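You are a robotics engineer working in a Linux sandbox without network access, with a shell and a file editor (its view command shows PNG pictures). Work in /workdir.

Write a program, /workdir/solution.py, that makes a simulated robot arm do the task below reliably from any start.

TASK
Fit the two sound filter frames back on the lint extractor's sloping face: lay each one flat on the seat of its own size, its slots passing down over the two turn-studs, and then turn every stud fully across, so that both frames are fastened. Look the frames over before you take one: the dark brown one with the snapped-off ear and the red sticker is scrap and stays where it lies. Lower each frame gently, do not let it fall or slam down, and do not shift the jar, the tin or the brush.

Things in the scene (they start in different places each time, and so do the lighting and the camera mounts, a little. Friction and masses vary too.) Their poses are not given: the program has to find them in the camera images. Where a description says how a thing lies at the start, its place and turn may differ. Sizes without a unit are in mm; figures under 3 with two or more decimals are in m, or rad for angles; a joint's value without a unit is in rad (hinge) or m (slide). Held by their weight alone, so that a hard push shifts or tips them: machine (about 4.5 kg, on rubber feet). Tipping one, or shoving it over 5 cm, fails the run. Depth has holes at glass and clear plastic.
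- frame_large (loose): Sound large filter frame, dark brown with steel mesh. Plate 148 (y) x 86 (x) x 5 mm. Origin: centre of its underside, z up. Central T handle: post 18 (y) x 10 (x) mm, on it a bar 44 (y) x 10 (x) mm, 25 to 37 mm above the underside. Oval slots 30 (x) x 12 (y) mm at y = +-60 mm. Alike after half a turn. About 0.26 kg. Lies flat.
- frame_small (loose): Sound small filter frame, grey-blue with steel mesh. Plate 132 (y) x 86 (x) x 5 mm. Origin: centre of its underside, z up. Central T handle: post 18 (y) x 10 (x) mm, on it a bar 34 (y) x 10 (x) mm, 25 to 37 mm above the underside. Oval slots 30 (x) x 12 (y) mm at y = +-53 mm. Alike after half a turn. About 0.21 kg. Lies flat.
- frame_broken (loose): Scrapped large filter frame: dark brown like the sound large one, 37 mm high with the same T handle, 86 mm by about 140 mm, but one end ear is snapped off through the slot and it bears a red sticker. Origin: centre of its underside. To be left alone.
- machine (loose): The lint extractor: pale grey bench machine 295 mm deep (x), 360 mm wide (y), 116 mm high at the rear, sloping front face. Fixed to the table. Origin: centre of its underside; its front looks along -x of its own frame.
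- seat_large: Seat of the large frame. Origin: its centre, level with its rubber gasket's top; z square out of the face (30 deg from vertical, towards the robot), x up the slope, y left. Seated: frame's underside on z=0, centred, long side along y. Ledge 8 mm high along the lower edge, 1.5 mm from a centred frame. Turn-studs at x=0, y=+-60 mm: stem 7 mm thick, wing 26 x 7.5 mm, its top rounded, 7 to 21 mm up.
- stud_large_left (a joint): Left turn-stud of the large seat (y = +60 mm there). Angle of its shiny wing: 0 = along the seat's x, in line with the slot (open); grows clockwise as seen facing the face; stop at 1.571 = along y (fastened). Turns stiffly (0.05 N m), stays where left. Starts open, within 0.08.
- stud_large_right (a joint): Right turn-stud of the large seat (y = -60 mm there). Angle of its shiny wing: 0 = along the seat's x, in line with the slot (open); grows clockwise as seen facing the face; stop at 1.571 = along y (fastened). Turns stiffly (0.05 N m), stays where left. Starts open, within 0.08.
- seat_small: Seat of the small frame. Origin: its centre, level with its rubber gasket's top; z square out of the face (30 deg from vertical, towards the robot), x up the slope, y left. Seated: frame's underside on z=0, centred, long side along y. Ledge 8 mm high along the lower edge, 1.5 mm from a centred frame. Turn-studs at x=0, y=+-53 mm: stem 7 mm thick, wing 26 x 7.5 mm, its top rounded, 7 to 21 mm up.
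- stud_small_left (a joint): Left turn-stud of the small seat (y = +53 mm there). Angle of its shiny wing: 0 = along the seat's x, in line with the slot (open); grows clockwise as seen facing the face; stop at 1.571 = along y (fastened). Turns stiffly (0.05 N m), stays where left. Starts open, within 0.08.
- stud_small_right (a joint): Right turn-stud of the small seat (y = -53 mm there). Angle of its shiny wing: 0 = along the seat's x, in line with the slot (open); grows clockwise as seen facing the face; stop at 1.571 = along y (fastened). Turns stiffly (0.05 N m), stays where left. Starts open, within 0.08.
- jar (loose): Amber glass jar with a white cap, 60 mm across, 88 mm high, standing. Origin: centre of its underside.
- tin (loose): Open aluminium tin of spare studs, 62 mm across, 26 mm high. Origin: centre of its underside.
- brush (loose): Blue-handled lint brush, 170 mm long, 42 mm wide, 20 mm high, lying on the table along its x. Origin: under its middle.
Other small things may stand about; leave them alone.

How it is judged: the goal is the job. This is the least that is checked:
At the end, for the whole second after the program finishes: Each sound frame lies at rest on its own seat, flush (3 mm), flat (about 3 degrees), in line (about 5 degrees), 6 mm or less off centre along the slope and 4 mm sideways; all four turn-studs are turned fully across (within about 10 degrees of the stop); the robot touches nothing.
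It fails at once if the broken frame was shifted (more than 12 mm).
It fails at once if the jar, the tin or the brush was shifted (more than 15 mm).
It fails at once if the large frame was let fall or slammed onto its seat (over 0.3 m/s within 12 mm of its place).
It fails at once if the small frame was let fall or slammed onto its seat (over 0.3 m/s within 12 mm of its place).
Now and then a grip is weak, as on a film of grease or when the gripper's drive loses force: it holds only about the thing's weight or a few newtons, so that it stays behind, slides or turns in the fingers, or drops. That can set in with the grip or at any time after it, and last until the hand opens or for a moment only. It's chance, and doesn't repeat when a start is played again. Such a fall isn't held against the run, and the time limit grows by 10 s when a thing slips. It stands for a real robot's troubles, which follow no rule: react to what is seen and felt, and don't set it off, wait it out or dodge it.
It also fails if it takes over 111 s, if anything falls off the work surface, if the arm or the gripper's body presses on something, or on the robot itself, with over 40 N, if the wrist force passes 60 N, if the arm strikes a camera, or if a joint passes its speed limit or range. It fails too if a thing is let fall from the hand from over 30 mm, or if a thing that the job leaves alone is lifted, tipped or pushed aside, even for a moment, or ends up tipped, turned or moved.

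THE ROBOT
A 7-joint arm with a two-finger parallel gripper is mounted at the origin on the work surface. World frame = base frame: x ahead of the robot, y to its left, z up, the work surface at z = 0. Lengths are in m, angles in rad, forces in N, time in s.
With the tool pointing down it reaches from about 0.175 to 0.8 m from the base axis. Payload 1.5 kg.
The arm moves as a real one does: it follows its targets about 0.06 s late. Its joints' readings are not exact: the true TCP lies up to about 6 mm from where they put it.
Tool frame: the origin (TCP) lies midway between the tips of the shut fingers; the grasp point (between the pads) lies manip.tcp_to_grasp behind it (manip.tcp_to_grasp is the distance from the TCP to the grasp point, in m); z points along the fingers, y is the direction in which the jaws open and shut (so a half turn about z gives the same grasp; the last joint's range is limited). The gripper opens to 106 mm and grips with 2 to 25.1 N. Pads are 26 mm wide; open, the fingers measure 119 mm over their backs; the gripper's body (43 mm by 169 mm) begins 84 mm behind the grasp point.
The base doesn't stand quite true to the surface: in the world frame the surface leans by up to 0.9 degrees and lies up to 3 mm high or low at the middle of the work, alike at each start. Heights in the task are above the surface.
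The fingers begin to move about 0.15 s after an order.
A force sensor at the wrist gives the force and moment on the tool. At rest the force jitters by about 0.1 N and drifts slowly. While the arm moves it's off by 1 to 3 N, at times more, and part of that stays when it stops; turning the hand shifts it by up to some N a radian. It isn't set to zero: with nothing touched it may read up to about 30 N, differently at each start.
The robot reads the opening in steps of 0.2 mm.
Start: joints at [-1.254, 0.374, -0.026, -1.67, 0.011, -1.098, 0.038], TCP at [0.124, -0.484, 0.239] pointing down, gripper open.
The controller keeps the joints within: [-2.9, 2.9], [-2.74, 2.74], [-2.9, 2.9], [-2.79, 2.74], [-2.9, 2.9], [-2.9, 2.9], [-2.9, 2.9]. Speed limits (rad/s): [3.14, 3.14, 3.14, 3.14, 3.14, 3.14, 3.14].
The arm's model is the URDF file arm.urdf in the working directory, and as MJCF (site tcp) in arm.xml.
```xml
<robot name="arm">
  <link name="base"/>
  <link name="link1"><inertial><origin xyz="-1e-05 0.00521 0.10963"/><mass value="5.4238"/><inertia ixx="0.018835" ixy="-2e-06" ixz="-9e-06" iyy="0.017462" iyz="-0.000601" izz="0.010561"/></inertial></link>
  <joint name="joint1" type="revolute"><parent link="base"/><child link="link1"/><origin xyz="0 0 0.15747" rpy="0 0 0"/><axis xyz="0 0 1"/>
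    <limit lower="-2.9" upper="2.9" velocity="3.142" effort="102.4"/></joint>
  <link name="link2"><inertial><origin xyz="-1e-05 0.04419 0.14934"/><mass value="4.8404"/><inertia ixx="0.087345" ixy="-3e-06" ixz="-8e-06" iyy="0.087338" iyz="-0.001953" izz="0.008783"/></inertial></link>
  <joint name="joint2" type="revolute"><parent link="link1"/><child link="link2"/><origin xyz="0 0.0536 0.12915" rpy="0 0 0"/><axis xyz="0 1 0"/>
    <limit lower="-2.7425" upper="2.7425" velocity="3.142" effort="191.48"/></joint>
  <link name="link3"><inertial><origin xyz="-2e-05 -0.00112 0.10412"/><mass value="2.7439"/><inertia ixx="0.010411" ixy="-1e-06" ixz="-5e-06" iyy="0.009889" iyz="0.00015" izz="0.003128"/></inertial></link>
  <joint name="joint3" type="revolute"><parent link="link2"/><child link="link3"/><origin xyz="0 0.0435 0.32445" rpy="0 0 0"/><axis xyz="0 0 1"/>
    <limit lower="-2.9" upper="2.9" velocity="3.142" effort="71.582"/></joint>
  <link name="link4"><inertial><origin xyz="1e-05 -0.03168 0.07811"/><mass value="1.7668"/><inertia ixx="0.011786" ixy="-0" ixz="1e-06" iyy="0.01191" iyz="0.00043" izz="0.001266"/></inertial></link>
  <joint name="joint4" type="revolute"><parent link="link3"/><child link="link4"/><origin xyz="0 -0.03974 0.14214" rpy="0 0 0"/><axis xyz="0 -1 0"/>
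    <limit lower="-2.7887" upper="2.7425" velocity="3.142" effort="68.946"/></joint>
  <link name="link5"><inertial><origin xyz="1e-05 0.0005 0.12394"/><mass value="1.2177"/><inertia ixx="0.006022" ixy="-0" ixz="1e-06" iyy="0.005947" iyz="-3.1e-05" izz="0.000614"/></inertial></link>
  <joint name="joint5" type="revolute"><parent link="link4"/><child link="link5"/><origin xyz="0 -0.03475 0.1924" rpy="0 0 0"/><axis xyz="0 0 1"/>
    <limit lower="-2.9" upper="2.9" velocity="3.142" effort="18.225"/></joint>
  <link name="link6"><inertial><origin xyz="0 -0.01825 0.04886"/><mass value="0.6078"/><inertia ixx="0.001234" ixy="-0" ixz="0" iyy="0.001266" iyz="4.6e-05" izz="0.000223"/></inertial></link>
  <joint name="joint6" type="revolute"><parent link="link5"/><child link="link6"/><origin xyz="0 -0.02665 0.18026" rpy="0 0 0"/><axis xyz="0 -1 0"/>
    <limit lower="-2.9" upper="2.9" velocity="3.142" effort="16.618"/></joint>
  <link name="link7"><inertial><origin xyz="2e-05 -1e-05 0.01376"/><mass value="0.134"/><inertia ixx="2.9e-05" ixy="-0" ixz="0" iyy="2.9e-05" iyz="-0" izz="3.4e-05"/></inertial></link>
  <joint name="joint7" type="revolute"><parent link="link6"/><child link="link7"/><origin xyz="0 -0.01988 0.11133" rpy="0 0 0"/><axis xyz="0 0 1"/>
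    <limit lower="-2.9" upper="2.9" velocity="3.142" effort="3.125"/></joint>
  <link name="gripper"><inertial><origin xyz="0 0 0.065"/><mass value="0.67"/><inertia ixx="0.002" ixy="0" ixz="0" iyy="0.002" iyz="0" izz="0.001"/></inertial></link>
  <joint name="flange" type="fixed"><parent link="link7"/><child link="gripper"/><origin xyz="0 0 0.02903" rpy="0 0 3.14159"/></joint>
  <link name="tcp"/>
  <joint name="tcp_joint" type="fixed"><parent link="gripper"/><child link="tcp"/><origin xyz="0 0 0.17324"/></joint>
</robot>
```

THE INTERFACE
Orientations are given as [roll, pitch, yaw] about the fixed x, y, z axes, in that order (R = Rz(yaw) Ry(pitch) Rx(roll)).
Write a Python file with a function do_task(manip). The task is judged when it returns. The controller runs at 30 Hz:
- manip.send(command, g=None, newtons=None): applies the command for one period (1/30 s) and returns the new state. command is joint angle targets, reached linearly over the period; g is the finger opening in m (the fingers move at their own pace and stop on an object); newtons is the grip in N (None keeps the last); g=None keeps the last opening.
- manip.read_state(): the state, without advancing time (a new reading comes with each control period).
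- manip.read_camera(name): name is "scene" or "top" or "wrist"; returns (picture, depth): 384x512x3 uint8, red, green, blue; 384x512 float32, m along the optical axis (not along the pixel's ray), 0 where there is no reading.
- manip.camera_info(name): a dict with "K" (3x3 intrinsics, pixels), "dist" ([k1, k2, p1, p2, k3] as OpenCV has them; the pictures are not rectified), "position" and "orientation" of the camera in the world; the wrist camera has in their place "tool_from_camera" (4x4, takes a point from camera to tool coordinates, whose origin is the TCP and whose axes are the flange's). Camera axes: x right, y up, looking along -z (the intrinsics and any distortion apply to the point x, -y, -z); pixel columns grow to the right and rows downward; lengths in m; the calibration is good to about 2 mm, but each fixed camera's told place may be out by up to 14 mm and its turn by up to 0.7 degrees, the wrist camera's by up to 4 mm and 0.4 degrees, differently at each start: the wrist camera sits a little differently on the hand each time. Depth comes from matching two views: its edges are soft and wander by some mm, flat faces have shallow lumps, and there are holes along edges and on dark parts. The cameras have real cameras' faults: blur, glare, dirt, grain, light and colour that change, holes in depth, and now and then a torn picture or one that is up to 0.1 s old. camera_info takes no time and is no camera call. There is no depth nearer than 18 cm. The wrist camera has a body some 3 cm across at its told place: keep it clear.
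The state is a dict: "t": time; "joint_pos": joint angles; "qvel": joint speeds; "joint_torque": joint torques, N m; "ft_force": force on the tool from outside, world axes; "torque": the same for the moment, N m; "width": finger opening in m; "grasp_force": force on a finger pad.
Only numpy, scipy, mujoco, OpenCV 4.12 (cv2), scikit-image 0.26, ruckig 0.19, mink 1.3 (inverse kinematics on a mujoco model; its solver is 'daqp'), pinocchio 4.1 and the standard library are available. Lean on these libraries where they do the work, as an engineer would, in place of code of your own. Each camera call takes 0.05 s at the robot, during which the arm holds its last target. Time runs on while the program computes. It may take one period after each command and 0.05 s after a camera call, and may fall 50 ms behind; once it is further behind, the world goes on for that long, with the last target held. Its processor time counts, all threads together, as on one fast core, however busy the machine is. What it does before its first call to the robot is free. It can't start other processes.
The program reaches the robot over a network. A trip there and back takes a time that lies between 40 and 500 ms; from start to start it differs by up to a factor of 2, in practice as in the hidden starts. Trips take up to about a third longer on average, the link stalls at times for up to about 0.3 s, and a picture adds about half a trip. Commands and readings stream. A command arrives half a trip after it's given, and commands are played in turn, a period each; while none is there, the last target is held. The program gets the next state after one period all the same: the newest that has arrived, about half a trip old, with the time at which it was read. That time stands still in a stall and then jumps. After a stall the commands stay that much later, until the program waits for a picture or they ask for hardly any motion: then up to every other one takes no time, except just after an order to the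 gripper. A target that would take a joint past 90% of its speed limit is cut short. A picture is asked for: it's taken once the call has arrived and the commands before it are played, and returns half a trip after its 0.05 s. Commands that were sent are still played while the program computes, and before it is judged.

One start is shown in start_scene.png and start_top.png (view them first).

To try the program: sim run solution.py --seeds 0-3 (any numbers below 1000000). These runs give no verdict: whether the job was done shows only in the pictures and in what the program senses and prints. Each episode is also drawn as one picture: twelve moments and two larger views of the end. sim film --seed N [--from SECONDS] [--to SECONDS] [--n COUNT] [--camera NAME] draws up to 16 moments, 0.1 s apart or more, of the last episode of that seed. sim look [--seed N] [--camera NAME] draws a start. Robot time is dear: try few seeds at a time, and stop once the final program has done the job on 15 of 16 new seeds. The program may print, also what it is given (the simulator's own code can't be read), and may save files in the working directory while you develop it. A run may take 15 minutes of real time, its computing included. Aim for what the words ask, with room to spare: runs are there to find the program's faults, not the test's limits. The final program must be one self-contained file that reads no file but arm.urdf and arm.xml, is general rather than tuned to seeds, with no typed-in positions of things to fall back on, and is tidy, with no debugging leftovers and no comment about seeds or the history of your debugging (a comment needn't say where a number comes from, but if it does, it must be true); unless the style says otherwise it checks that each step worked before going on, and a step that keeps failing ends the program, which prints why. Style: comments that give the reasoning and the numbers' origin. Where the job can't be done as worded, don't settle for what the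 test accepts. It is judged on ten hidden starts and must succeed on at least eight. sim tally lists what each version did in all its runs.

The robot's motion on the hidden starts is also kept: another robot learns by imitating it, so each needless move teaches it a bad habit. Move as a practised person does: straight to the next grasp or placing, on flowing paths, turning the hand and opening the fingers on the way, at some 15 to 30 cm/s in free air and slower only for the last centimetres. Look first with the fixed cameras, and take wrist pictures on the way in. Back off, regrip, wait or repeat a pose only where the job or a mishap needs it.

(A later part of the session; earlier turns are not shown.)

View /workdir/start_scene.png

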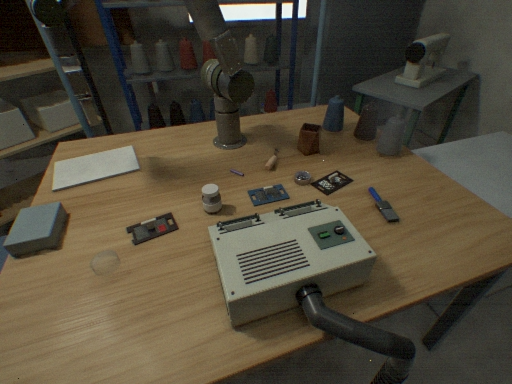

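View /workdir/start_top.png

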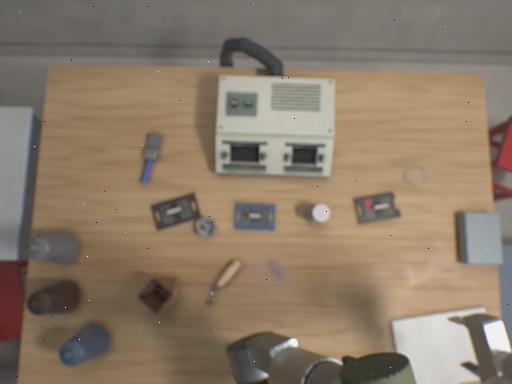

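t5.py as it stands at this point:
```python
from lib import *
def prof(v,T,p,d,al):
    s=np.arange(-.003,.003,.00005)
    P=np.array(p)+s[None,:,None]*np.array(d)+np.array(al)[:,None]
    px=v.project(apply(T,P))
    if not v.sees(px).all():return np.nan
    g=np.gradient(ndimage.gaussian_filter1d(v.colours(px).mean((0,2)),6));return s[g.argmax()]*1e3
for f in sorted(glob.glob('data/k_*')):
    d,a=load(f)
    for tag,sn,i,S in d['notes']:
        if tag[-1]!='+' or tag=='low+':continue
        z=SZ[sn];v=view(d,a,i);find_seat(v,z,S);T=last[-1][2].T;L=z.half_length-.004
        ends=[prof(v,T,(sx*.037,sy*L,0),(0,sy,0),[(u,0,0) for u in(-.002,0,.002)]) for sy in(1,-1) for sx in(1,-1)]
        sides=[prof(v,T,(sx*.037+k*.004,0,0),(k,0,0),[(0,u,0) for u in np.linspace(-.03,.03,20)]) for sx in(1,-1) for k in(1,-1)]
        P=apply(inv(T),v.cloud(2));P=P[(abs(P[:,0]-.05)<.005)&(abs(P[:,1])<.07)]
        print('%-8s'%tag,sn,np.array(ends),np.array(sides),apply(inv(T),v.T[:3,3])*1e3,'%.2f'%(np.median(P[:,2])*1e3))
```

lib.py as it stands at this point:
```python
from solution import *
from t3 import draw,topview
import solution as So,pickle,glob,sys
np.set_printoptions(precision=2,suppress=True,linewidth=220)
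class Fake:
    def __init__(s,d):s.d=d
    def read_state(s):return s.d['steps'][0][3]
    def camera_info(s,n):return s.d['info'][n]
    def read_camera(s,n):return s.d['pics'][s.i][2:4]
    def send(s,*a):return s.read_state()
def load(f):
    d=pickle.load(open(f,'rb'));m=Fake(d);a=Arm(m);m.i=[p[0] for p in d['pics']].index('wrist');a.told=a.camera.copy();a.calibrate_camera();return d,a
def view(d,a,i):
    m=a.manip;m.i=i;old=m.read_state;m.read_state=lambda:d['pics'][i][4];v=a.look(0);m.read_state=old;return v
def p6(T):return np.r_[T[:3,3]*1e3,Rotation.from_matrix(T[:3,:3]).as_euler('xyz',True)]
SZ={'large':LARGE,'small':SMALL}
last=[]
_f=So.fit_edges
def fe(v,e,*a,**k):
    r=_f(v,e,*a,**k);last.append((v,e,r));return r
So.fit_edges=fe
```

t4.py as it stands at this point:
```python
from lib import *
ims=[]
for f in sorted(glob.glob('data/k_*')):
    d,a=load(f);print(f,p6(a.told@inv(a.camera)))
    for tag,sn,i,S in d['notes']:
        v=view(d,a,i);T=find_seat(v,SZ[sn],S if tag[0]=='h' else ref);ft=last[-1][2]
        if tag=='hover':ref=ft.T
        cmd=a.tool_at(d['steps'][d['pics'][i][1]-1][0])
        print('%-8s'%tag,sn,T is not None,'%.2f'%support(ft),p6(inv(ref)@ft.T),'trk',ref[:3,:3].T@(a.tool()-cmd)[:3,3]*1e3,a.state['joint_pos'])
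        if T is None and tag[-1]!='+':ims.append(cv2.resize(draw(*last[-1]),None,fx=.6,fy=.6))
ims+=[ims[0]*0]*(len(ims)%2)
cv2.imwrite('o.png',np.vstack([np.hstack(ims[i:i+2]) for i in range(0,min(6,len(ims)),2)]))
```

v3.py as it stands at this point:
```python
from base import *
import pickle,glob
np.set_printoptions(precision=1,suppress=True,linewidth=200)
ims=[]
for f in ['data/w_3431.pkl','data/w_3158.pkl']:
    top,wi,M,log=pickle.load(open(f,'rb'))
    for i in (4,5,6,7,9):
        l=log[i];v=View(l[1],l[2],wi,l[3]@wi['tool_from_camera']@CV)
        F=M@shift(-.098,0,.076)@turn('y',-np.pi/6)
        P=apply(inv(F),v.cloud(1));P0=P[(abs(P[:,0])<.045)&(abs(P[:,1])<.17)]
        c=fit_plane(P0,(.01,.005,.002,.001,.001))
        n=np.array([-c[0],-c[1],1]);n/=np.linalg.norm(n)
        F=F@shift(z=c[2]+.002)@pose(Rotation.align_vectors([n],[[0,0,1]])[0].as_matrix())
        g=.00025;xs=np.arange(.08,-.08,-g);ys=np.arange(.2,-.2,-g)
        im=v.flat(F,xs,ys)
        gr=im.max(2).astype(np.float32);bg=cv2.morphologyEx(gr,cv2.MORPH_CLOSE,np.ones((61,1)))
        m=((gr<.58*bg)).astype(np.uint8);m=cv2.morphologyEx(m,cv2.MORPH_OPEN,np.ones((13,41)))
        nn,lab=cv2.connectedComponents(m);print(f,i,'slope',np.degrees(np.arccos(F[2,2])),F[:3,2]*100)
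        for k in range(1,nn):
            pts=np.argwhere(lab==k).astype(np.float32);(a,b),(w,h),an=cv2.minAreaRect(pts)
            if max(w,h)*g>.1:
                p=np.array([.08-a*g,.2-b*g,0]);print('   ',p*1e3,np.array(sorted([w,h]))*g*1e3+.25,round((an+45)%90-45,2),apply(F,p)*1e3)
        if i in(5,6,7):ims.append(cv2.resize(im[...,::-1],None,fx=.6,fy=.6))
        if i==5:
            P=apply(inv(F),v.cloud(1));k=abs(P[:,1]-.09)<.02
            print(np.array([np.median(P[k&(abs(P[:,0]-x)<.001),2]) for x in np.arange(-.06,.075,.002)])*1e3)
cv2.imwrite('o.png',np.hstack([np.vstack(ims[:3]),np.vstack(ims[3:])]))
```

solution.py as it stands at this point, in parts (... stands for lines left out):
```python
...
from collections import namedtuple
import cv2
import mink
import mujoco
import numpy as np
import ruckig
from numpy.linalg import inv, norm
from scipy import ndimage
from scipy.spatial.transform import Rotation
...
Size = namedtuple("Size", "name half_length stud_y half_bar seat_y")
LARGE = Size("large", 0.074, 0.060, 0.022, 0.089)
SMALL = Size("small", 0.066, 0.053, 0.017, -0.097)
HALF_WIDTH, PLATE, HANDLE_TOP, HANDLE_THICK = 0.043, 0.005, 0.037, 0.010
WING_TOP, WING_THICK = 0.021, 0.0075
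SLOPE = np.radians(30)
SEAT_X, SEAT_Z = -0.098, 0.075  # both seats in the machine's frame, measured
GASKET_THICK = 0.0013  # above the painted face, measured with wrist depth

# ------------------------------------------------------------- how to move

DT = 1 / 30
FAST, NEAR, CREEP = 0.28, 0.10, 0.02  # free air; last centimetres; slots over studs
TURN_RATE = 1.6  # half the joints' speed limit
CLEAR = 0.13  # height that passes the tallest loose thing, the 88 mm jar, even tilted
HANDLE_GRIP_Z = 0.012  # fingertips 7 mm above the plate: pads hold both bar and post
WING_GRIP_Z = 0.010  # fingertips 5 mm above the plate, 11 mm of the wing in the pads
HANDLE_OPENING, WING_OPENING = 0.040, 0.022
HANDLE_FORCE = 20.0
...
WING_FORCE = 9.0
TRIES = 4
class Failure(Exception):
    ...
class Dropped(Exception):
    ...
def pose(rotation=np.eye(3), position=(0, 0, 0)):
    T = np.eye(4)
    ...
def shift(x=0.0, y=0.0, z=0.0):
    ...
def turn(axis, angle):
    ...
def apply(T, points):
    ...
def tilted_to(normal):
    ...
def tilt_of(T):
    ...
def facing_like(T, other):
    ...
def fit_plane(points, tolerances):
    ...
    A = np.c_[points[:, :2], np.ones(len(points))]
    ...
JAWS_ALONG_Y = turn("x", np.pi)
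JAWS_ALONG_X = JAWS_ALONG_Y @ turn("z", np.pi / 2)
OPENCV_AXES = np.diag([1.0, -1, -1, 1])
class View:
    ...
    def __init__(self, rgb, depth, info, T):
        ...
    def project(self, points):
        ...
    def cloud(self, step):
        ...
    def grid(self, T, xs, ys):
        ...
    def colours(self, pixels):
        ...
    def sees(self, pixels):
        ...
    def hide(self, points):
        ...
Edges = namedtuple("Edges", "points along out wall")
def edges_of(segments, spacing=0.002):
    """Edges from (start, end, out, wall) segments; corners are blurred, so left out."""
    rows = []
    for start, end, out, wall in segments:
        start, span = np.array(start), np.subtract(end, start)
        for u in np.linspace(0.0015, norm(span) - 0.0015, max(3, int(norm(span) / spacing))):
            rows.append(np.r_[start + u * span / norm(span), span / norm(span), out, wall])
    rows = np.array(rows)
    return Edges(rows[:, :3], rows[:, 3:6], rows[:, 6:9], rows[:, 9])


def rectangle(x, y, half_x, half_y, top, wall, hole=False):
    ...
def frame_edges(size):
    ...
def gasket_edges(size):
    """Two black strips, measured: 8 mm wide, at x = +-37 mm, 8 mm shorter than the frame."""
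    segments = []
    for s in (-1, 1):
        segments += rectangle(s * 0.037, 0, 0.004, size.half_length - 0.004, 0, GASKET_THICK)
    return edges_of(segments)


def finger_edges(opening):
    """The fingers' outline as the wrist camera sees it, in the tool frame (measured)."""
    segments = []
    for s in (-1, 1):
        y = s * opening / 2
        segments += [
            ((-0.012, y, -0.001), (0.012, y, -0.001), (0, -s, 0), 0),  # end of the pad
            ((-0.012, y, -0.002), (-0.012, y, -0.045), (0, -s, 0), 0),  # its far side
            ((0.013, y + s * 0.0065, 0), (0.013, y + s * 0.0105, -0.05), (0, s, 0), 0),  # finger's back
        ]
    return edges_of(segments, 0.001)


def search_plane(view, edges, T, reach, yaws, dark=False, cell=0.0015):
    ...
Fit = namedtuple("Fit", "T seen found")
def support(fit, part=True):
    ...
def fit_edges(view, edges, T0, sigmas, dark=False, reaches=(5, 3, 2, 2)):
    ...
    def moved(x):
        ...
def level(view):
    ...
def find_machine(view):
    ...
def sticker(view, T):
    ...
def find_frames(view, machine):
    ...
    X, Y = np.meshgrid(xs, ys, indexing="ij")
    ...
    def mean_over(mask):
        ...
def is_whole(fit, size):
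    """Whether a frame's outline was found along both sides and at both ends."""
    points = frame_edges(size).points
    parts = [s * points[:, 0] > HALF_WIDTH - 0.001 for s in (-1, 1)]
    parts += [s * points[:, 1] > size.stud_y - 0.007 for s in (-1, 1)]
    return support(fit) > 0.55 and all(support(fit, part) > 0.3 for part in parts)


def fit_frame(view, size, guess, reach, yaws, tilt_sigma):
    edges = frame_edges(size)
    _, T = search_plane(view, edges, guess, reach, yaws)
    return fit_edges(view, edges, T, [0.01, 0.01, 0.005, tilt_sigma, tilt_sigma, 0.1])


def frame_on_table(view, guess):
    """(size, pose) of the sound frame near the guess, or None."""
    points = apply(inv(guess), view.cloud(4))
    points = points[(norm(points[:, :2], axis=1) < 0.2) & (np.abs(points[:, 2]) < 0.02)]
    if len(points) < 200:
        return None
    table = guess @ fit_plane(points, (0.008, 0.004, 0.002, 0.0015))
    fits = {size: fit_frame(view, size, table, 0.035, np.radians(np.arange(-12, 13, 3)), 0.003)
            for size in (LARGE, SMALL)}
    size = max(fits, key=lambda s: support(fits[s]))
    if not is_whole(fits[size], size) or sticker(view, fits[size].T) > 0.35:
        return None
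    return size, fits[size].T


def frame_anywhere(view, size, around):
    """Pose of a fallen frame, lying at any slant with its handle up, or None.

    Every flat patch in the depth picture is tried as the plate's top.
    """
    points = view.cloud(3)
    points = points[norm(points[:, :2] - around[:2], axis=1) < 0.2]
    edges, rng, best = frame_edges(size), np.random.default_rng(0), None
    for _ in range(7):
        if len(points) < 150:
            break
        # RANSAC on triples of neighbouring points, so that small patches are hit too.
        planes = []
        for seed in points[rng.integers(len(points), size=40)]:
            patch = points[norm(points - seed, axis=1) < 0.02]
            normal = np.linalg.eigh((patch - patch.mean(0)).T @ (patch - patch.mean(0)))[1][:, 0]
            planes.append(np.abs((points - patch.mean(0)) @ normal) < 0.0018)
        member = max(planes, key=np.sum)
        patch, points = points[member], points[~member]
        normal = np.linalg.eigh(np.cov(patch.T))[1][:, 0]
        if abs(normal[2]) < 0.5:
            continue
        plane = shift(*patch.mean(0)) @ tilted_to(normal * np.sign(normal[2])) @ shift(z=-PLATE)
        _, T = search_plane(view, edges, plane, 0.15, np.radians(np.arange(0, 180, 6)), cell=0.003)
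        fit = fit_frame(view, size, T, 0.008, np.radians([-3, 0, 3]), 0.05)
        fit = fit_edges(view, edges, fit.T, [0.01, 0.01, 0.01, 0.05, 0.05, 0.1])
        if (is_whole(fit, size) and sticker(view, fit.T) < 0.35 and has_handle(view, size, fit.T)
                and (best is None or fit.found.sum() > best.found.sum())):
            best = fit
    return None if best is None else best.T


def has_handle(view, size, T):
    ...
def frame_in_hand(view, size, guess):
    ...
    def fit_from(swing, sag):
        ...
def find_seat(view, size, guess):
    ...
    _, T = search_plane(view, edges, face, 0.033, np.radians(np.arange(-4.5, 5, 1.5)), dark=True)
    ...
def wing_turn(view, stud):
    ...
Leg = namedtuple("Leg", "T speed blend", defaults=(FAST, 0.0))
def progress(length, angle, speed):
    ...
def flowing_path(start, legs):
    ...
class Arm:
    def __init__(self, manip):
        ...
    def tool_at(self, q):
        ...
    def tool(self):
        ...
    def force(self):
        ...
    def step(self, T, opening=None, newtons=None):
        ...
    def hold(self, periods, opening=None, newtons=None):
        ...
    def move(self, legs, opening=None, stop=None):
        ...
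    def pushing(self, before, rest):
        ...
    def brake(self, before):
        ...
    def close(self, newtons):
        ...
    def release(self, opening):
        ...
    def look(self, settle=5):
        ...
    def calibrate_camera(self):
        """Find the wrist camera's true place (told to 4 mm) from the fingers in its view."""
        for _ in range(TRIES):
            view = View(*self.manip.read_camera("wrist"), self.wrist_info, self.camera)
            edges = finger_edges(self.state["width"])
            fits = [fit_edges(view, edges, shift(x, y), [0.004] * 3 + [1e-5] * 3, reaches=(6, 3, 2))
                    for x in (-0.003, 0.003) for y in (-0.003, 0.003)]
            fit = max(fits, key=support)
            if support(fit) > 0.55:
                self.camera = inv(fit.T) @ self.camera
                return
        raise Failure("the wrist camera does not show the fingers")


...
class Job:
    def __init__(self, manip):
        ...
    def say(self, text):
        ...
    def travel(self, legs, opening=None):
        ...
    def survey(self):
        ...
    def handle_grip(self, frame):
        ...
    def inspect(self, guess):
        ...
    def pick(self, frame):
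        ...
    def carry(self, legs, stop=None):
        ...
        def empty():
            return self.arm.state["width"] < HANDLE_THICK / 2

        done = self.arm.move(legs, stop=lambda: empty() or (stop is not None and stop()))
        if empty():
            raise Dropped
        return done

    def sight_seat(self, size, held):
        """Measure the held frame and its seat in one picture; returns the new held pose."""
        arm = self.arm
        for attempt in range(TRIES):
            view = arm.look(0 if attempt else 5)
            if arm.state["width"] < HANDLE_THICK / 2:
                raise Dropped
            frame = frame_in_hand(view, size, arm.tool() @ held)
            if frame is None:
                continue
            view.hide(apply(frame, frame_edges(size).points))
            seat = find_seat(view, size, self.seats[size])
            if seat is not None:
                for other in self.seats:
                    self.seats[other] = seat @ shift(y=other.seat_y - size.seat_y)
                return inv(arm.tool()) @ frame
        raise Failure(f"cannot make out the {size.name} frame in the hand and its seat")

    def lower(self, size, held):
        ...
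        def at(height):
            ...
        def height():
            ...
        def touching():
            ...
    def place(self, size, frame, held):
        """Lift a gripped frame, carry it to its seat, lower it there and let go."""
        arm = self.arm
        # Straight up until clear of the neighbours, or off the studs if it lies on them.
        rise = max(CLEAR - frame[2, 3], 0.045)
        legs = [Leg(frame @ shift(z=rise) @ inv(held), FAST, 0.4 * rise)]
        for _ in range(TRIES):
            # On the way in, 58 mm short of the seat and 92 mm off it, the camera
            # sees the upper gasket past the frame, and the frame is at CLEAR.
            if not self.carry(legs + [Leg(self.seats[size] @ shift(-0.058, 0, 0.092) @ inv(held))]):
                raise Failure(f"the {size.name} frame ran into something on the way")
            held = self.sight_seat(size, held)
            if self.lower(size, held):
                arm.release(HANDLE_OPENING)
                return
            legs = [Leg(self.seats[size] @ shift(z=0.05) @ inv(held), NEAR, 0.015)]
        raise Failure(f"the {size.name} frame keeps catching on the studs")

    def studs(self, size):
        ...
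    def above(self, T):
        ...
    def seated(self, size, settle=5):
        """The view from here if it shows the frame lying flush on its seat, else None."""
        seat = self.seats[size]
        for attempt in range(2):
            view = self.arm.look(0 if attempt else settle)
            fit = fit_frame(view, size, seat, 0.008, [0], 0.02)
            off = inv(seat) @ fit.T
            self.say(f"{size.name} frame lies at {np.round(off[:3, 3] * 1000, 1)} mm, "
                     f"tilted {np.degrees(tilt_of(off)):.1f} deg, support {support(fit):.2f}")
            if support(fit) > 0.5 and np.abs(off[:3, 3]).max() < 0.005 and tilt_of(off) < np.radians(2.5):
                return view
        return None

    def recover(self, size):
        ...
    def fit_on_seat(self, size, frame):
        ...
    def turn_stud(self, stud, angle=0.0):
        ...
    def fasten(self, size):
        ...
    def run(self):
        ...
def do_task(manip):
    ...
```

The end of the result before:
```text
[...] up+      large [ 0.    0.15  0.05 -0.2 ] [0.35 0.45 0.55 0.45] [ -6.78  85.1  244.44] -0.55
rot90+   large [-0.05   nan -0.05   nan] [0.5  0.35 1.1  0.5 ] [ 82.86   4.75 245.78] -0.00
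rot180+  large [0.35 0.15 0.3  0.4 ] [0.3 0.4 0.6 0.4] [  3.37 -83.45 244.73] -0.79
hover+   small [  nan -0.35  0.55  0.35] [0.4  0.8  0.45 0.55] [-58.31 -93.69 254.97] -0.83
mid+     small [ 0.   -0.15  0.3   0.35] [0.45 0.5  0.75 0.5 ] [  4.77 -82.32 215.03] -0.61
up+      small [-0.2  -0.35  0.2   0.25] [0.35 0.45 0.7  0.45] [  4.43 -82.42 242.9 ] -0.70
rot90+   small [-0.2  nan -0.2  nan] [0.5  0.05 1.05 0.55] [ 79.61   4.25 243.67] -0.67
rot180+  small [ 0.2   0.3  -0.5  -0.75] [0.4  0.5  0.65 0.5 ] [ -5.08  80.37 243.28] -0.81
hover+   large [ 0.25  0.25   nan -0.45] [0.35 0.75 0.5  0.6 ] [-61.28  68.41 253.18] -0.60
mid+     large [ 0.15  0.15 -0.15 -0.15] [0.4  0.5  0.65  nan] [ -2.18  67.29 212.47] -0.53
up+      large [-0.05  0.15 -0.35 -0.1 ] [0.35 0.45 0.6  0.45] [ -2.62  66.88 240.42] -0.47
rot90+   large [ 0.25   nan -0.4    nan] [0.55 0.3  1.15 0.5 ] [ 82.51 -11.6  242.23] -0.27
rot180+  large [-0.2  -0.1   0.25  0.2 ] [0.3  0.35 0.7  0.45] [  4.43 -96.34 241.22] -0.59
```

```bash
cd /workdir; python - <<'E'
s=open('solution.py').read()
s=s.replace('measured: 8 mm wide','measured: 9 mm wide').replace('s * 0.037, 0, 0.004,','s * 0.037, 0, 0.0045,')
s=s.replace('max(3, int(norm(span) / spacing))','max(8, int(norm(span) / spacing))')
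s=s.replace('GASKET_THICK = 0.0013  # above the painted face, measured with wrist depth','GASKET_THICK = 0.001  # above the painted face, measured')
open('solution.py','w').write(s)
E
sed -i 's/k\*.004,/k*.0045,/' t5.py; python t5.py; sed -i 's/^cv2.imwrite/if ims: cv2.imwrite/' t4.py; python t4.py | cut -c1-80
```

```text
hover+   small [  nan  0.1  -0.05  0.1 ] [-0.05  0.25 -0.05  0.  ] [-50.76 -78.14 252.74] -0.75
mid+     small [-0.05 -0.25  0.1   0.1 ] [ nan 0.05 0.2  0.05] [  5.39 -84.89 217.2 ] -0.60
up+      small [ 0.3  -0.35  0.15  0.2 ] [-0.15  0.    0.2   0.  ] [  5.02 -84.46 245.02] -0.75
rot90+   small [-0.15   nan -0.1    nan] [ 0.   -0.1   0.5   0.15] [ 85.28   4.73 244.64] -0.41
rot180+  small [ 0.    0.    0.2  -0.35] [-0.1   0.    0.15  0.  ] [ -3.62  84.07 244.75] -0.54
hover+   large [-0.1   0.05   nan -0.2 ] [-0.1  nan -0.1 -0.1] [-43.87  90.34 249.8 ] -0.61
mid+     large [ 0.    0.1   0.15 -0.1 ] [-0.15  0.05  0.1    nan] [ -6.56  84.95 216.67] -0.59
up+      large [-0.15 -0.05  0.1  -0.15] [-0.15 -0.05  0.05 -0.1 ] [ -6.76  84.46 244.55] -0.60
rot90+   large [-0.1    nan -0.05   nan] [-0.05 -0.15  0.55  0.05] [ 83.13   4.73 245.57] -0.15
rot180+  large [0.25 0.   0.25 0.35] [-0.2  -0.05  0.15 -0.1 ] [  3.39 -82.72 244.81] -0.91
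hover+   small [  nan  0.    0.15 -0.05] [-0.1   0.25  0.    0.  ] [-58.42 -93.19 254.99] -0.78
mid+     small [0.1  0.   0.1  0.15] [ nan 0.   0.25 0.  ] [  4.85 -81.75 215.16] -0.62
up+      small [-0.05 -0.15  0.    0.05] [-0.15 -0.05  0.2  -0.05] [  4.44 -81.98 242.97] -0.71
rot90+   small [-0.2    nan -0.15   nan] [ 0.   -0.45  0.5   0.1 ] [ 79.59   4.26 243.82] -0.52
rot180+  small [-0.1  -0.05 -0.1  -0.35] [-0.1   0.    0.15  0.  ] [ -4.99  80.04 243.41] -0.70
hover+   large [-0.1 -0.1  nan -0.1] [-0.1   0.2   0.    0.05] [-61.21  68.   253.25] -0.57
mid+     large [-0.05 -0.05 -0.05  0.  ] [-0.1   0.    0.15   nan] [ -2.18  66.75 212.6 ] -0.48
up+      large [-0.2   0.   -0.25  0.  ] [-0.15 -0.05  0.1  -0.05] [ -2.66  66.54 240.52] -0.41
rot90+   large [ 0.   nan -0.1  nan] [ 0.05 -0.2   0.6   0.05] [ 82.7  -11.8  242.24] -0.24
rot180+  large [-0.05  0.05  0.    0.  ] [-0.2  -0.15  0.2  -0.05] [  4.49 -95.77 241.38] -0.60
data/k_33435.pkl [-4.75  0.66  2.53  0.    0.   -0.  ]
hover    small True 1.00 [ 0. -0. -0. -0.  0. -0.] trk [ 0.54 -0.22  0.38] [ 0.0
hover+   small True 1.00 [ 0.61  0.46  0.26  0.07 -0.08  0.04] trk [ 0.03 -0.43 
mid      small True 1.00 [ 1.06  0.99  0.37  0.2  -0.28  0.01] trk [-0.88 -0.65 
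mid+     small True 1.00 [ 0.74  0.93 -0.03  0.13 -0.2   0.01] trk [-0.02  0.01 
low      small False 1.00 [ 1.13  0.83  0.1   0.49 -0.13  0.  ] trk [ 0.03  0.29
low+     small False 1.00 [ 0.63  0.86 -0.14  0.61 -0.12  0.01] trk [ 0.26  0.26
up       small True 1.00 [ 0.83  0.9   0.14  0.19 -0.07  0.03] trk [-0.08 -0.5  
up+      small True 1.00 [ 0.72  0.85  0.24  0.19 -0.18  0.05] trk [-0.15 -0.06 
rot90    small True 1.00 [ 1.39  1.64 -0.03  0.08 -0.27  0.03] trk [-0.05  0.34 
rot90+   small True 1.00 [ 1.39  1.65 -0.06  0.05 -0.34  0.04] trk [-0.06  0.39 
rot180   small True 1.00 [ 0.85  2.47  0.09  0.07 -0.61  0.03] trk [-0.09  0.15 
rot180+  small True 1.00 [ 0.88  2.38  0.11  0.14 -0.53  0.02] trk [-0.07 -0.01 
hover    large True 1.00 [-0. -0. -0. -0.  0.  0.] trk [0.73 0.49 0.36] [ 0.75  
hover+   large True 1.00 [-0.24  0.11 -0.    0.03  0.16  0.01] trk [-0.    0.01 
mid      large True 1.00 [-0.03  0.82 -0.11  0.23  0.38  0.01] trk [-0.77 -0.35 
mid+     large True 1.00 [-0.26  0.33 -0.04  0.15  0.51 -0.01] trk [-0.03 -0.   
low      large False 1.00 [ 0.02  0.26  0.14 -0.2   0.62 -0.05] trk [ 0.04 -0.01
low+     large False 1.00 [-0.54 -0.01 -0.38  0.05  0.56 -0.04] trk [ 0.19  0.29
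up       large True 1.00 [-0.2   0.09 -0.18  0.15  0.4  -0.23] trk [ 0.04 -0.12 
up+      large True 1.00 [-0.21  0.41  0.01  0.14  0.47  0.01] trk [-0.19 -0.17 
rot90    large True 1.00 [ 0.37 -0.22 -0.39 -0.04  0.41  0.04] trk [-0.15  0.04 
rot90+   large True 1.00 [ 0.4  -0.34 -0.43 -0.05  0.44  0.03] trk [-0.11 -0.06 
rot180   large True 1.00 [-0.26 -1.44  0.21  0.27  0.67 -0.03] trk [-0.12 -0.09 
rot180+  large True 1.00 [-0.28 -1.75  0.27  0.28  0.59 -0.  ] trk [-0.08 -0.07 
data/k_34645.pkl [-1.58  0.18  0.35  0.    0.   -0.  ]
hover    small True 1.00 [0. 0. 0. 0. 0. 0.] trk [ 0.75 -0.7   0.72] [-0.65  0.3
hover+   small True 1.00 [ 0.3  -0.35  0.   -0.05 -0.09 -0.02] trk [-0.02 -0.06 
mid      small True 1.00 [ 0.59 -0.45 -0.26 -0.11 -0.18 -0.04] trk [-0.56  0.17 
mid+     small True 1.00 [-0.19 -0.19 -0.6  -0.08 -0.03 -0.05] trk [-0.02 -0.   
low      small False 1.00 [-0.15 -0.34 -0.39  0.47 -0.03 -0.07] trk [-0.19  0.12
low+     small False 1.00 [-0.56 -0.26 -0.9   0.08  0.14 -0.05] trk [0.15 0.03 0
up       small True 1.00 [ 0.1   0.21 -0.67 -0.08  0.23 -0.  ] trk [ 0.07 -0.14 
up+      small True 1.00 [ 0.11 -0.03 -0.45 -0.1  -0.01 -0.01] trk [ 0.09  0.02 
rot90    small True 1.00 [-0.06  1.12 -1.06  0.13  0.34 -0.05] trk [-0.57  0.18 
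rot90+   small True 1.00 [ 0.08  1.17 -0.42  0.06  0.46 -0.05] trk [-0.07  0.03 
rot180   small True 1.00 [-1.07  1.02 -0.56 -0.29  0.37 -0.02] trk [0.02 0.01 0.
rot180+  small True 1.00 [-1.08  1.01 -0.57 -0.29  0.29 -0.02] trk [ 0.02  0.01 
hover    large True 1.00 [ 0. -0.  0.  0.  0.  0.] trk [ 0.36 -0.18  0.21] [ 0.4
hover+   large True 1.00 [ 0.78 -0.1   0.38  0.02  0.01 -0.05] trk [0.03 0.01 0.
mid      large True 0.98 [ 1.02  0.08  0.23  0.1  -0.22 -0.06] trk [-0.59 -0.07 
mid+     large True 1.00 [ 0.78  0.14  0.04  0.08 -0.2  -0.06] trk [-0.03  0.06 
low      large False 0.98 [ 1.18  0.13  0.14  0.27 -0.11 -0.08] trk [-0.08 -0.01
low+     large False 1.00 [ 0.81 -0.09 -0.08  0.1   0.08 -0.12] trk [ 0.24 -0.08
up       large True 1.00 [ 0.74  0.12  0.14  0.02 -0.3  -0.01] trk [-0.11  0.18 
up+      large True 1.00 [ 0.8   0.39  0.12  0.04 -0.25 -0.03] trk [-0.12 -0.07 
rot90    large True 0.99 [ 1.76  0.33 -0.12  0.3  -0.48 -0.06] trk [-0.07 -0.03 
rot90+   large True 0.99 [ 1.77  0.29 -0.11  0.32 -0.49 -0.06] trk [-0.07  0.08 
rot180   large True 1.00 [ 1.9  -0.92  0.31  0.29 -0.73 -0.06] trk [-0.07 -0.02 
rot180+  large True 1.00 [ 1.92 -0.91  0.32  0.26 -0.81 -0.06] trk [-0.05 -0.01
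```

```bash
cd /workdir; cat > t6.py <<'E'
from lib import *
def prof(v,T,p,d,al):
    s=np.arange(-.0015,.0015,.00005)
    P=np.array(p)+s[None,:,None]*np.array(d)+np.array(al)[:,None]
    g=norm(np.gradient(ndimage.gaussian_filter1d(v.colours(v.project(apply(T,P))).mean(0),4,axis=0),axis=0),axis=1);return s[g.argmax()]*1e3
for f in sorted(glob.glob('data/p*.pkl')):
    d=pickle.load(open(f,'rb'));info,im,dp=d['wrist'];v=View(im,dp,info,info['tool_from_camera']@OPENCV_AXES);e=finger_edges(.106)
    ft=max([fit_edges(v,e,shift(x,y),[.004]*3+[1e-5]*3,reaches=(6,3,2)) for x in(-.003,.003) for y in (-.003,.003)],key=support)
    print(ft.T[:3,3]*1e3,support(ft))
    for k in range(3):
        r=[]
        for s in(0,1):
            n=[24,43,50];i0=s*(len(e.points)//2)+sum([23,42,49][:k]);m=[23,42,49][k]
            r+=[prof(v,ft.T,e.points[i],e.out[i],np.outer(np.linspace(-.003,.003,7),e.along[i])) for i in (i0+5,i0+m//2,i0+m-5)]
        print('   ',np.array(r))
E
python t6.py
```

```text
[-3.42 -2.87  1.4 ] 0.8706896551724138
    [-0.55 -0.5  -0.55 -0.55 -0.55 -0.5 ]
    [-0.65 -0.55 -0.8  -0.5  -0.55 -0.55]
    [-0.15 -0.75 -1.15  0.25 -0.3  -1.  ]
[-1.62  0.18  0.37] 0.8275862068965517
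    [-0.8  -0.8  -0.8  -0.2  -0.25 -0.3 ]
    [-0.5  -0.4  -0.45 -0.85 -0.8  -1.  ]
    [ 0.15 -0.45 -1.1  -0.1  -0.65 -1.1 ]
[-4.79  0.66  2.59] 0.8275862068965517
    [-0.6  -0.6  -0.6  -0.5  -0.5  -0.55]
    [-0.55 -0.5  -0.55 -0.9  -0.7  -0.7 ]
    [ 0.25 -0.3  -0.95 -0.3  -0.9  -1.2 ]
[-4.    1.34  1.17] 0.8706896551724138
    [-0.95 -0.95 -0.95 -0.3  -0.3  -0.3 ]
    [-0.55 -0.35 -0.45 -0.85 -0.75 -0.75]
    [ 0.15 -0.6  -1.15 -0.2  -0.55 -1.05]
```

```bash
cd /workdir; sed -i 's/y + s \* 0.0065, 0), (0.013, y + s \* 0.0105/y + s * 0.0061, 0), (0.013, y + s * 0.0086/' solution.py; python t6.py;  python t4.py | cut -c1-80 | egrep "data|up\+|rot.*\+"
```

```text
[-2.63 -2.83  0.23] 0.9870689655172413
    [-0.2  -0.15 -0.2  -0.05 -0.1  -0.05]
    [-0.25 -0.2  -0.4  -0.05 -0.05 -0.  ]
    [-0.25 -0.3  -0.35  0.05 -0.05 -0.1 ]
[-4.57  3.12  6.69] 0.6767241379310345
    [1.25 0.3  0.1  0.3  0.3  0.2 ]
    [ 1.1   0.6  -1.1   0.35  0.25  0.05]
    [-1.25  1.    0.35  0.3   0.25  0.3 ]
[-3.96  0.55  1.27] 0.9612068965517241
    [-0.05 -0.1  -0.05 -0.1  -0.1  -0.2 ]
    [-0.  -0.  -0.  -0.5 -0.3 -0.3]
    [ 0.05  0.1  -0.05 -0.4  -0.45 -0.65]
[-3.22  1.3   0.05] 0.9956896551724138
    [-0.55 -0.6  -0.55  0.1   0.1   0.1 ]
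    [-0.1  0.1 -0.  -0.4 -0.3 -0.3]
    [ 0.05 -0.1  -0.35 -0.4  -0.1  -0.15]
data/k_33435.pkl [-3.93  0.54  1.21 -0.    0.    0.  ]
up+      small True 1.00 [ 0.68  0.86  0.24  0.19 -0.15  0.06] trk [-0.15 -0.06 
rot90+   small True 1.00 [ 0.63  0.72 -0.03  0.03 -0.3   0.05] trk [-0.06  0.39 
rot180+  small True 1.00 [ 1.07  0.74  0.14  0.14 -0.51  0.02] trk [-0.07 -0.01 
up+      large True 1.00 [-0.19  0.44  0.03  0.13  0.49  0.  ] trk [-0.19 -0.17 
rot90+   large True 1.00 [-0.52  0.38 -0.45 -0.06  0.5   0.03] trk [-0.11 -0.06 
rot180+  large True 1.00 [-0.49 -0.08  0.28  0.26  0.61 -0.01] trk [-0.08 -0.07 
data/k_34645.pkl [-4.53  3.11  6.65  0.   -0.    0.  ]
up+      small True 1.00 [ 0.19 -0.04 -0.39 -0.11  0.08 -0.02] trk [ 0.09  0.02 
rot90+   small True 1.00 [ 0.19  7.03 -0.36  0.05  0.53 -0.06] trk [-0.07  0.03 
rot180+  small True 1.00 [-6.85  6.9  -0.54 -0.27  0.46 -0.02] trk [ 0.02  0.01 
up+      large True 1.00 [ 0.82  0.34  0.01  0.09 -0.34 -0.02] trk [-0.12 -0.07 
rot90+   large True 0.99 [ 7.7   0.08  0.04  0.31 -0.64 -0.04] trk [-0.07  0.08 
rot180+  large True 1.00 [ 7.65 -6.94  0.39  0.29 -1.   -0.06] trk [-0.05 -0.01
```

```bash
cd /workdir; python - <<'E'
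s=open('solution.py').read()
s=s.replace('''            fits = [fit_edges(view, edges, shift(x, y), [0.004] * 3 + [1e-5] * 3, reaches=(6, 3, 2))
                    for x in (-0.003, 0.003) for y in (-0.003, 0.003)]
            fit = max(fits, key=support)
            if support(fit) > 0.55:
''','''            sigmas, starts = [0.004] * 3 + [1e-5] * 3, np.linspace(-0.0045, 0.0045, 4)
            fit = max((fit_edges(view, edges, shift(x, y), sigmas, reaches=(4, 2))
                       for x in starts for y in starts), key=support)
            fit = fit_edges(view, edges, fit.T, sigmas, reaches=(3, 2, 2))
            if support(fit) > 0.7 and np.abs(fit.T[:3, 3]).max() < 0.008:
''')
s=s.replace("for x in starts for y in starts), key=support)","for x in starts for y in starts), key=support)")
open('solution.py','w').write(s)
E
python t4.py | cut -c1-80 | egrep "data|up\+|rot.*\+"
cat > t7.py <<'E'
from lib import *
import time
ims=[]
for f in ['data/w_3431.pkl','data/w_3158.pkl']:
    top,wi,M,log=pickle.load(open(f,'rb'))
    for l in log[1:4]:
        v=View(l[1],l[2],wi,l[3]@wi['tool_from_camera']@OPENCV_AXES);r=frame_on_table(v,l[0][1])
        if r:
            P=apply(inv(r[1]),v.cloud(2));P=P[norm(P[:,:2],axis=1)<.15];print(p6(r[1]),p6(fit_plane(P,(.008,.004,.002))))
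            ims.append(draw(*last[-2 if r[0] is LARGE else -1])[150:800,550:1100])
            t=time.time();T=frame_anywhere(v,r[0],r[1][:3,3]+.04);print(T is not None and p6(T),time.time()-t)
cv2.imwrite('o.png',np.hstack(ims))
E
python t7.py
```

View /workdir/o.png

```text
data/k_33435.pkl [-3.92  0.54  1.22 -0.    0.    0.  ]
up+      small True 1.00 [ 0.68  0.86  0.24  0.19 -0.15  0.06] trk [-0.15 -0.06 
rot90+   small True 1.00 [ 0.63  0.72 -0.03  0.03 -0.3   0.05] trk [-0.06  0.39 
rot180+  small True 1.00 [ 1.06  0.73  0.13  0.14 -0.51  0.03] trk [-0.07 -0.01 
up+      large True 1.00 [-0.19  0.44  0.03  0.12  0.49  0.  ] trk [-0.19 -0.17 
rot90+   large True 1.00 [-0.52  0.38 -0.45 -0.06  0.5   0.03] trk [-0.11 -0.06 
rot180+  large True 1.00 [-0.49 -0.07  0.29  0.26  0.61 -0.01] trk [-0.08 -0.07 
data/k_34645.pkl [-0.8   0.1  -0.81  0.    0.   -0.  ]
up+      small True 1.00 [ 0.07  0.01 -0.34 -0.07  0.01 -0.01] trk [ 0.09  0.02 
rot90+   small True 1.00 [-0.67  0.33 -0.33  0.08  0.5  -0.04] trk [-0.07  0.03 
rot180+  small True 1.00 [-0.97 -0.5  -0.47 -0.28  0.31 -0.02] trk [ 0.02  0.01 
up+      large True 1.00 [ 0.8   0.39  0.13  0.03 -0.24 -0.04] trk [-0.12 -0.07 
rot90+   large True 0.98 [ 0.96  0.97 -0.04  0.3  -0.46 -0.04] trk [-0.07  0.08 
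rot180+  large True 1.00 [ 1.81  0.66  0.32  0.25 -0.79 -0.06] trk [-0.05 -0.01 
[435.54  37.94  12.31   0.18   0.14   9.25] [  0.     0.   -11.55  -0.36  -0.01   0.  ]
[434.78  39.07   2.19   0.25  -4.38   9.33] 0.7882111072540283
[469.18 332.54  -1.93  -0.77  -0.   -30.02] [ 0.    0.   -0.25  0.27 -0.05 -0.  ]
False 0.7494242191314697
[ 469.18 -269.04    4.18   -0.33    0.2    13.26] [ 0.    0.   -3.85  0.13  0.03  0.  ]
[ 469.16 -269.04    4.52   -0.66   -0.09   13.24] 0.6490423679351807
[490.08 335.01  -6.58  -0.84   0.22 -11.5 ] [0.   0.   0.02 0.48 0.14 0.  ]
[489.92 334.99  -3.35   3.12   0.73 168.5 ] 0.7747950553894043
```

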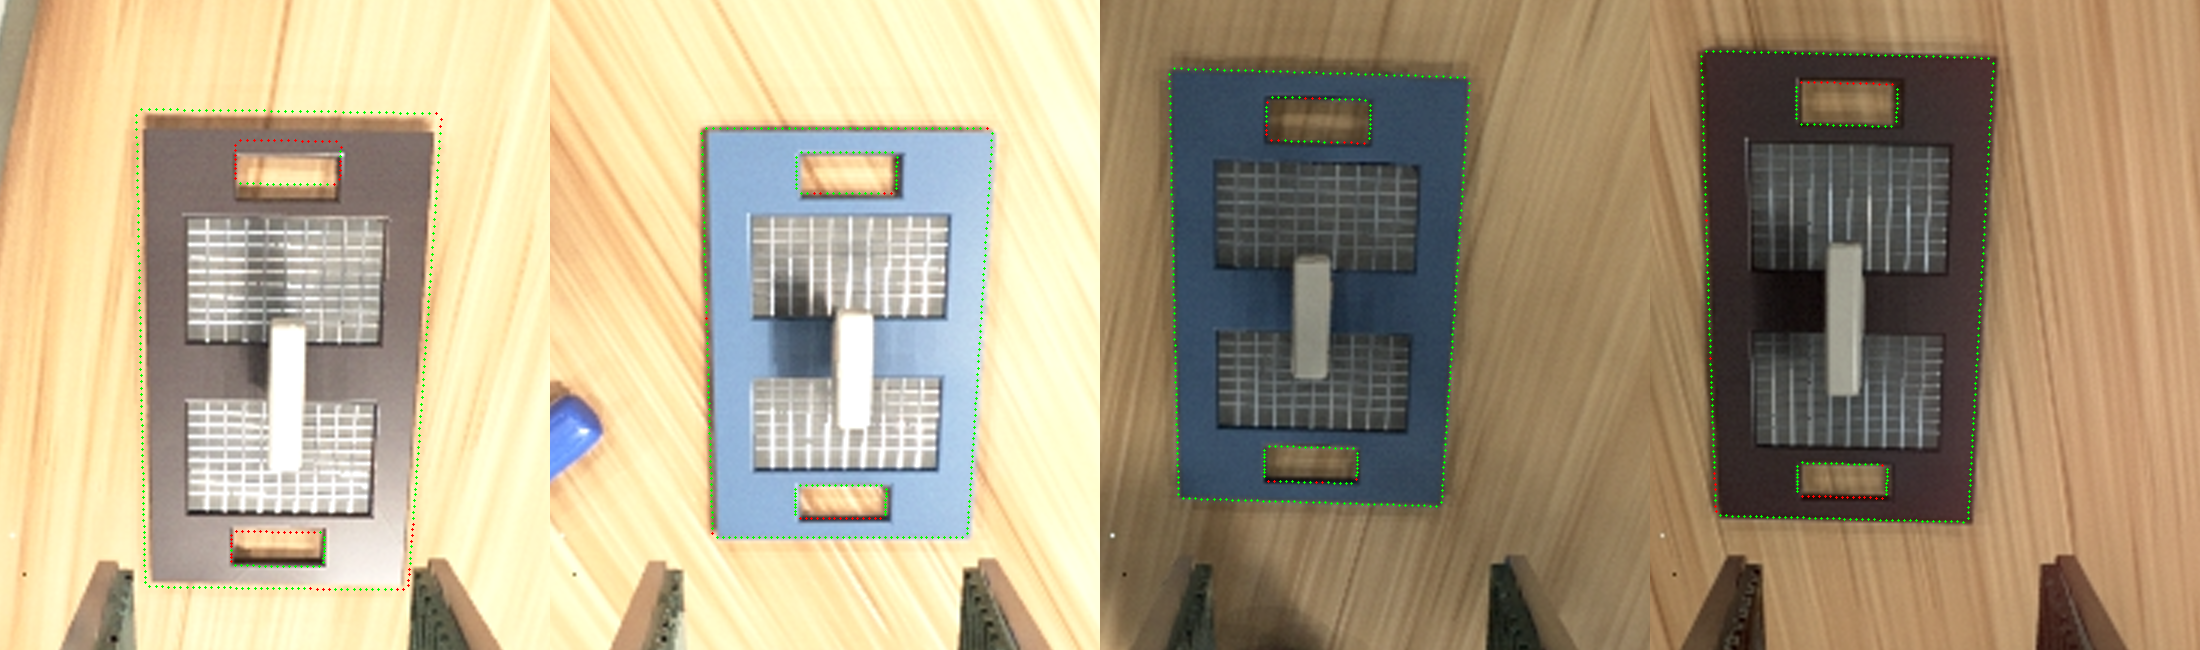

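```bash
cd /workdir; python - <<'E'
s=open('solution.py').read()
a=s.index('def fit_frame(');b=s.index('def frame_on_table')
s=s[:a]+'''def fit_frame(view, size, guess, reach, yaws):
    """Fit a lying frame: height and tilt from depth on its rim, the rest from its edges.

    Its shadow widens the outline, so the outline's size would misjudge the height.
    """
    edges, cloud = frame_edges(size), view.cloud(2)
    _, T = search_plane(view, edges, guess, reach, yaws)
    for _ in range(2):
        top = T @ shift(z=PLATE)
        points = apply(inv(top), cloud)
        inset = np.min([HALF_WIDTH, size.half_length] - np.abs(points[:, :2]), axis=1)
        rim = points[(inset > 0.003) & (inset < 0.009) & (np.abs(points[:, 2]) < 0.015)]
        # Dark parts may leave holes in depth; one side alone would not give the tilt.
        if len(rim) > 80 and rim[:, :2].std(0).min() > 0.015:
            T = top @ fit_plane(rim, (0.015, 0.004, 0.002)) @ shift(z=-PLATE)
        fit = fit_edges(view, edges, T, [0.01, 0.01, 0.0001, 0.001, 0.001, 0.1])
        T = fit.T
    return fit


'''+s[b:]
s=s.replace("np.arange(-12, 13, 3)), 0.003)","np.arange(-12, 13, 3)))")
s=s.replace('''np.radians([-3, 0, 3]), 0.05)
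        fit = fit_edges(view, edges, fit.T, [0.01, 0.01, 0.01, 0.05, 0.05, 0.1])
''','''np.radians([-3, 0, 3]))
''').replace("0.008, [0], 0.02)","0.008, [0])")
s=s.replace("view = arm.look(0 if attempt else 5)\n            if arm.state","view = arm.look(0 if attempt else 9)  # the arm sways by 1 mm for 0.3 s\n            if arm.state")
open('solution.py','w').write(s)
E
sed -i 's/last\[-2 if/last[-3 if/' t7.py; python t7.py
cat > dev.py <<'E'
exec(open('solution.py').read());exec(open('rec.py').read())
_do=do_task
def do_task(m):
    m=Rec(m)
    for n in ('inspect','pick','sight_seat','lower','turn_stud','seated','recover'):
        def wrap(f,n=n):
            def g(s,*a,**k):
                i,p,seats=len(m.steps),len(m.pics),{z.name:T for z,T in s.seats.items()};r=None
                try: r=f(s,*a,**k);return r
                finally: m.notes.append((n,i,len(m.steps),p,len(m.pics),[x.name if isinstance(x,Size) else x for x in a],r if isinstance(r,(np.ndarray,bool)) else None,seats))
            return g
        setattr(Job,n,wrap(getattr(Job,n)))
    try:_do(m)
    finally:m.save('r')
E
sim run dev.py --seeds 0-1
```

```text
[434.89  38.86   0.62  -0.25   0.15   9.27] [ 0.    0.    0.14  0.07 -0.02 -0.  ]
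[434.89  38.86   0.62  -0.25   0.15   9.28] 1.0934131145477295
[469.18 332.59  -2.35  -0.54   0.07 -30.03] [ 0.    0.    0.17  0.05 -0.12 -0.  ]
[469.18 332.59  -2.35   0.54  -0.07 149.97] 0.833510160446167
[ 469.13 -268.54    0.48   -0.17    0.24   13.29] [ 0.    0.   -0.15 -0.03 -0.01  0.  ]
[ 469.13 -268.54    0.48   -0.17    0.24   13.29] 0.7288596630096436
[490.1  334.96  -6.89  -0.43   0.33 -11.46] [0.   0.   0.32 0.07 0.03 0.  ]
[490.1  334.96  -6.89   0.43  -0.33 168.54] 0.9922971725463867
seed 0: ran (32.1 s, 1.41 s of it while the program computed)
  peaks (forces smoothed over 0.04 s; joint_speed as a share of its limit): {'wrist_N': 15.89, 'joint_speed': 0.51}
  printed:
      5.0 s  this is not a sound frame; leaving it
     14.9 s  small frame stopped 2.4 mm above its seat
     17.9 s  small frame lies at [-0.9 -0.4  2.2] mm, tilted 0.7 deg, support 0.76
     20.7 s  wing gripped at 7.5 mm, let go at 7.5 mm
     25.4 s  wing gripped at 7.5 mm, let go at 7.5 mm
     27.4 s  small frame lies at [-0.  -2.6  1.8] mm, tilted 0.7 deg, support 0.71
     27.4 s  wing at 89.37517906221795
     27.4 s  wing at 87.42707988286078
     27.4 s  small frame fastened
     30.6 s  this is not a sound frame; leaving it
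    Giving up: found no sound large frame
    log data/r_34312.pkl
seed 1: ran (52.77 s, 4.66 s of it while the program computed)
  peaks (forces smoothed over 0.04 s; joint_speed as a share of its limit): {'wrist_N': 10.79, 'joint_speed': 0.78}
  printed:
     10.0 s  small frame stopped 0.2 mm above its seat
     12.8 s  small frame lies at [-2.7 -1.2 -2.2] mm, tilted 0.5 deg, support 0.67
     15.5 s  wing gripped at 7.3 mm, let go at 7.7 mm
     20.1 s  wing gripped at 7.3 mm, let go at 7.5 mm
     21.9 s  small frame lies at [-2.2 -0.6 -3.1] mm, tilted 0.7 deg, support 0.65
     21.9 s  wing at 89.0701563068095
     21.9 s  wing at None
     21.9 s  small frame fastened
     32.0 s  large frame stopped -1.8 mm above its seat
     34.7 s  large frame lies at [-2.5  8.3 -6. ] mm, tilted 2.2 deg, support 0.56
     34.9 s  large frame lies at [-2.7  8.1 -6. ] mm, tilted 2.2 deg, support 0.58
     34.9 s  the large frame is not on its seat
     44.4 s  the large frame is not in the fingers
    Giving up: cannot make out the large frame in the hand and its seat
    log data/r_31582.pkl
seed 0 drawn, picture: /workdir/pics/film_10_0.png
seed 1 drawn, picture: /workdir/pics/film_10_1.png
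2 run
```

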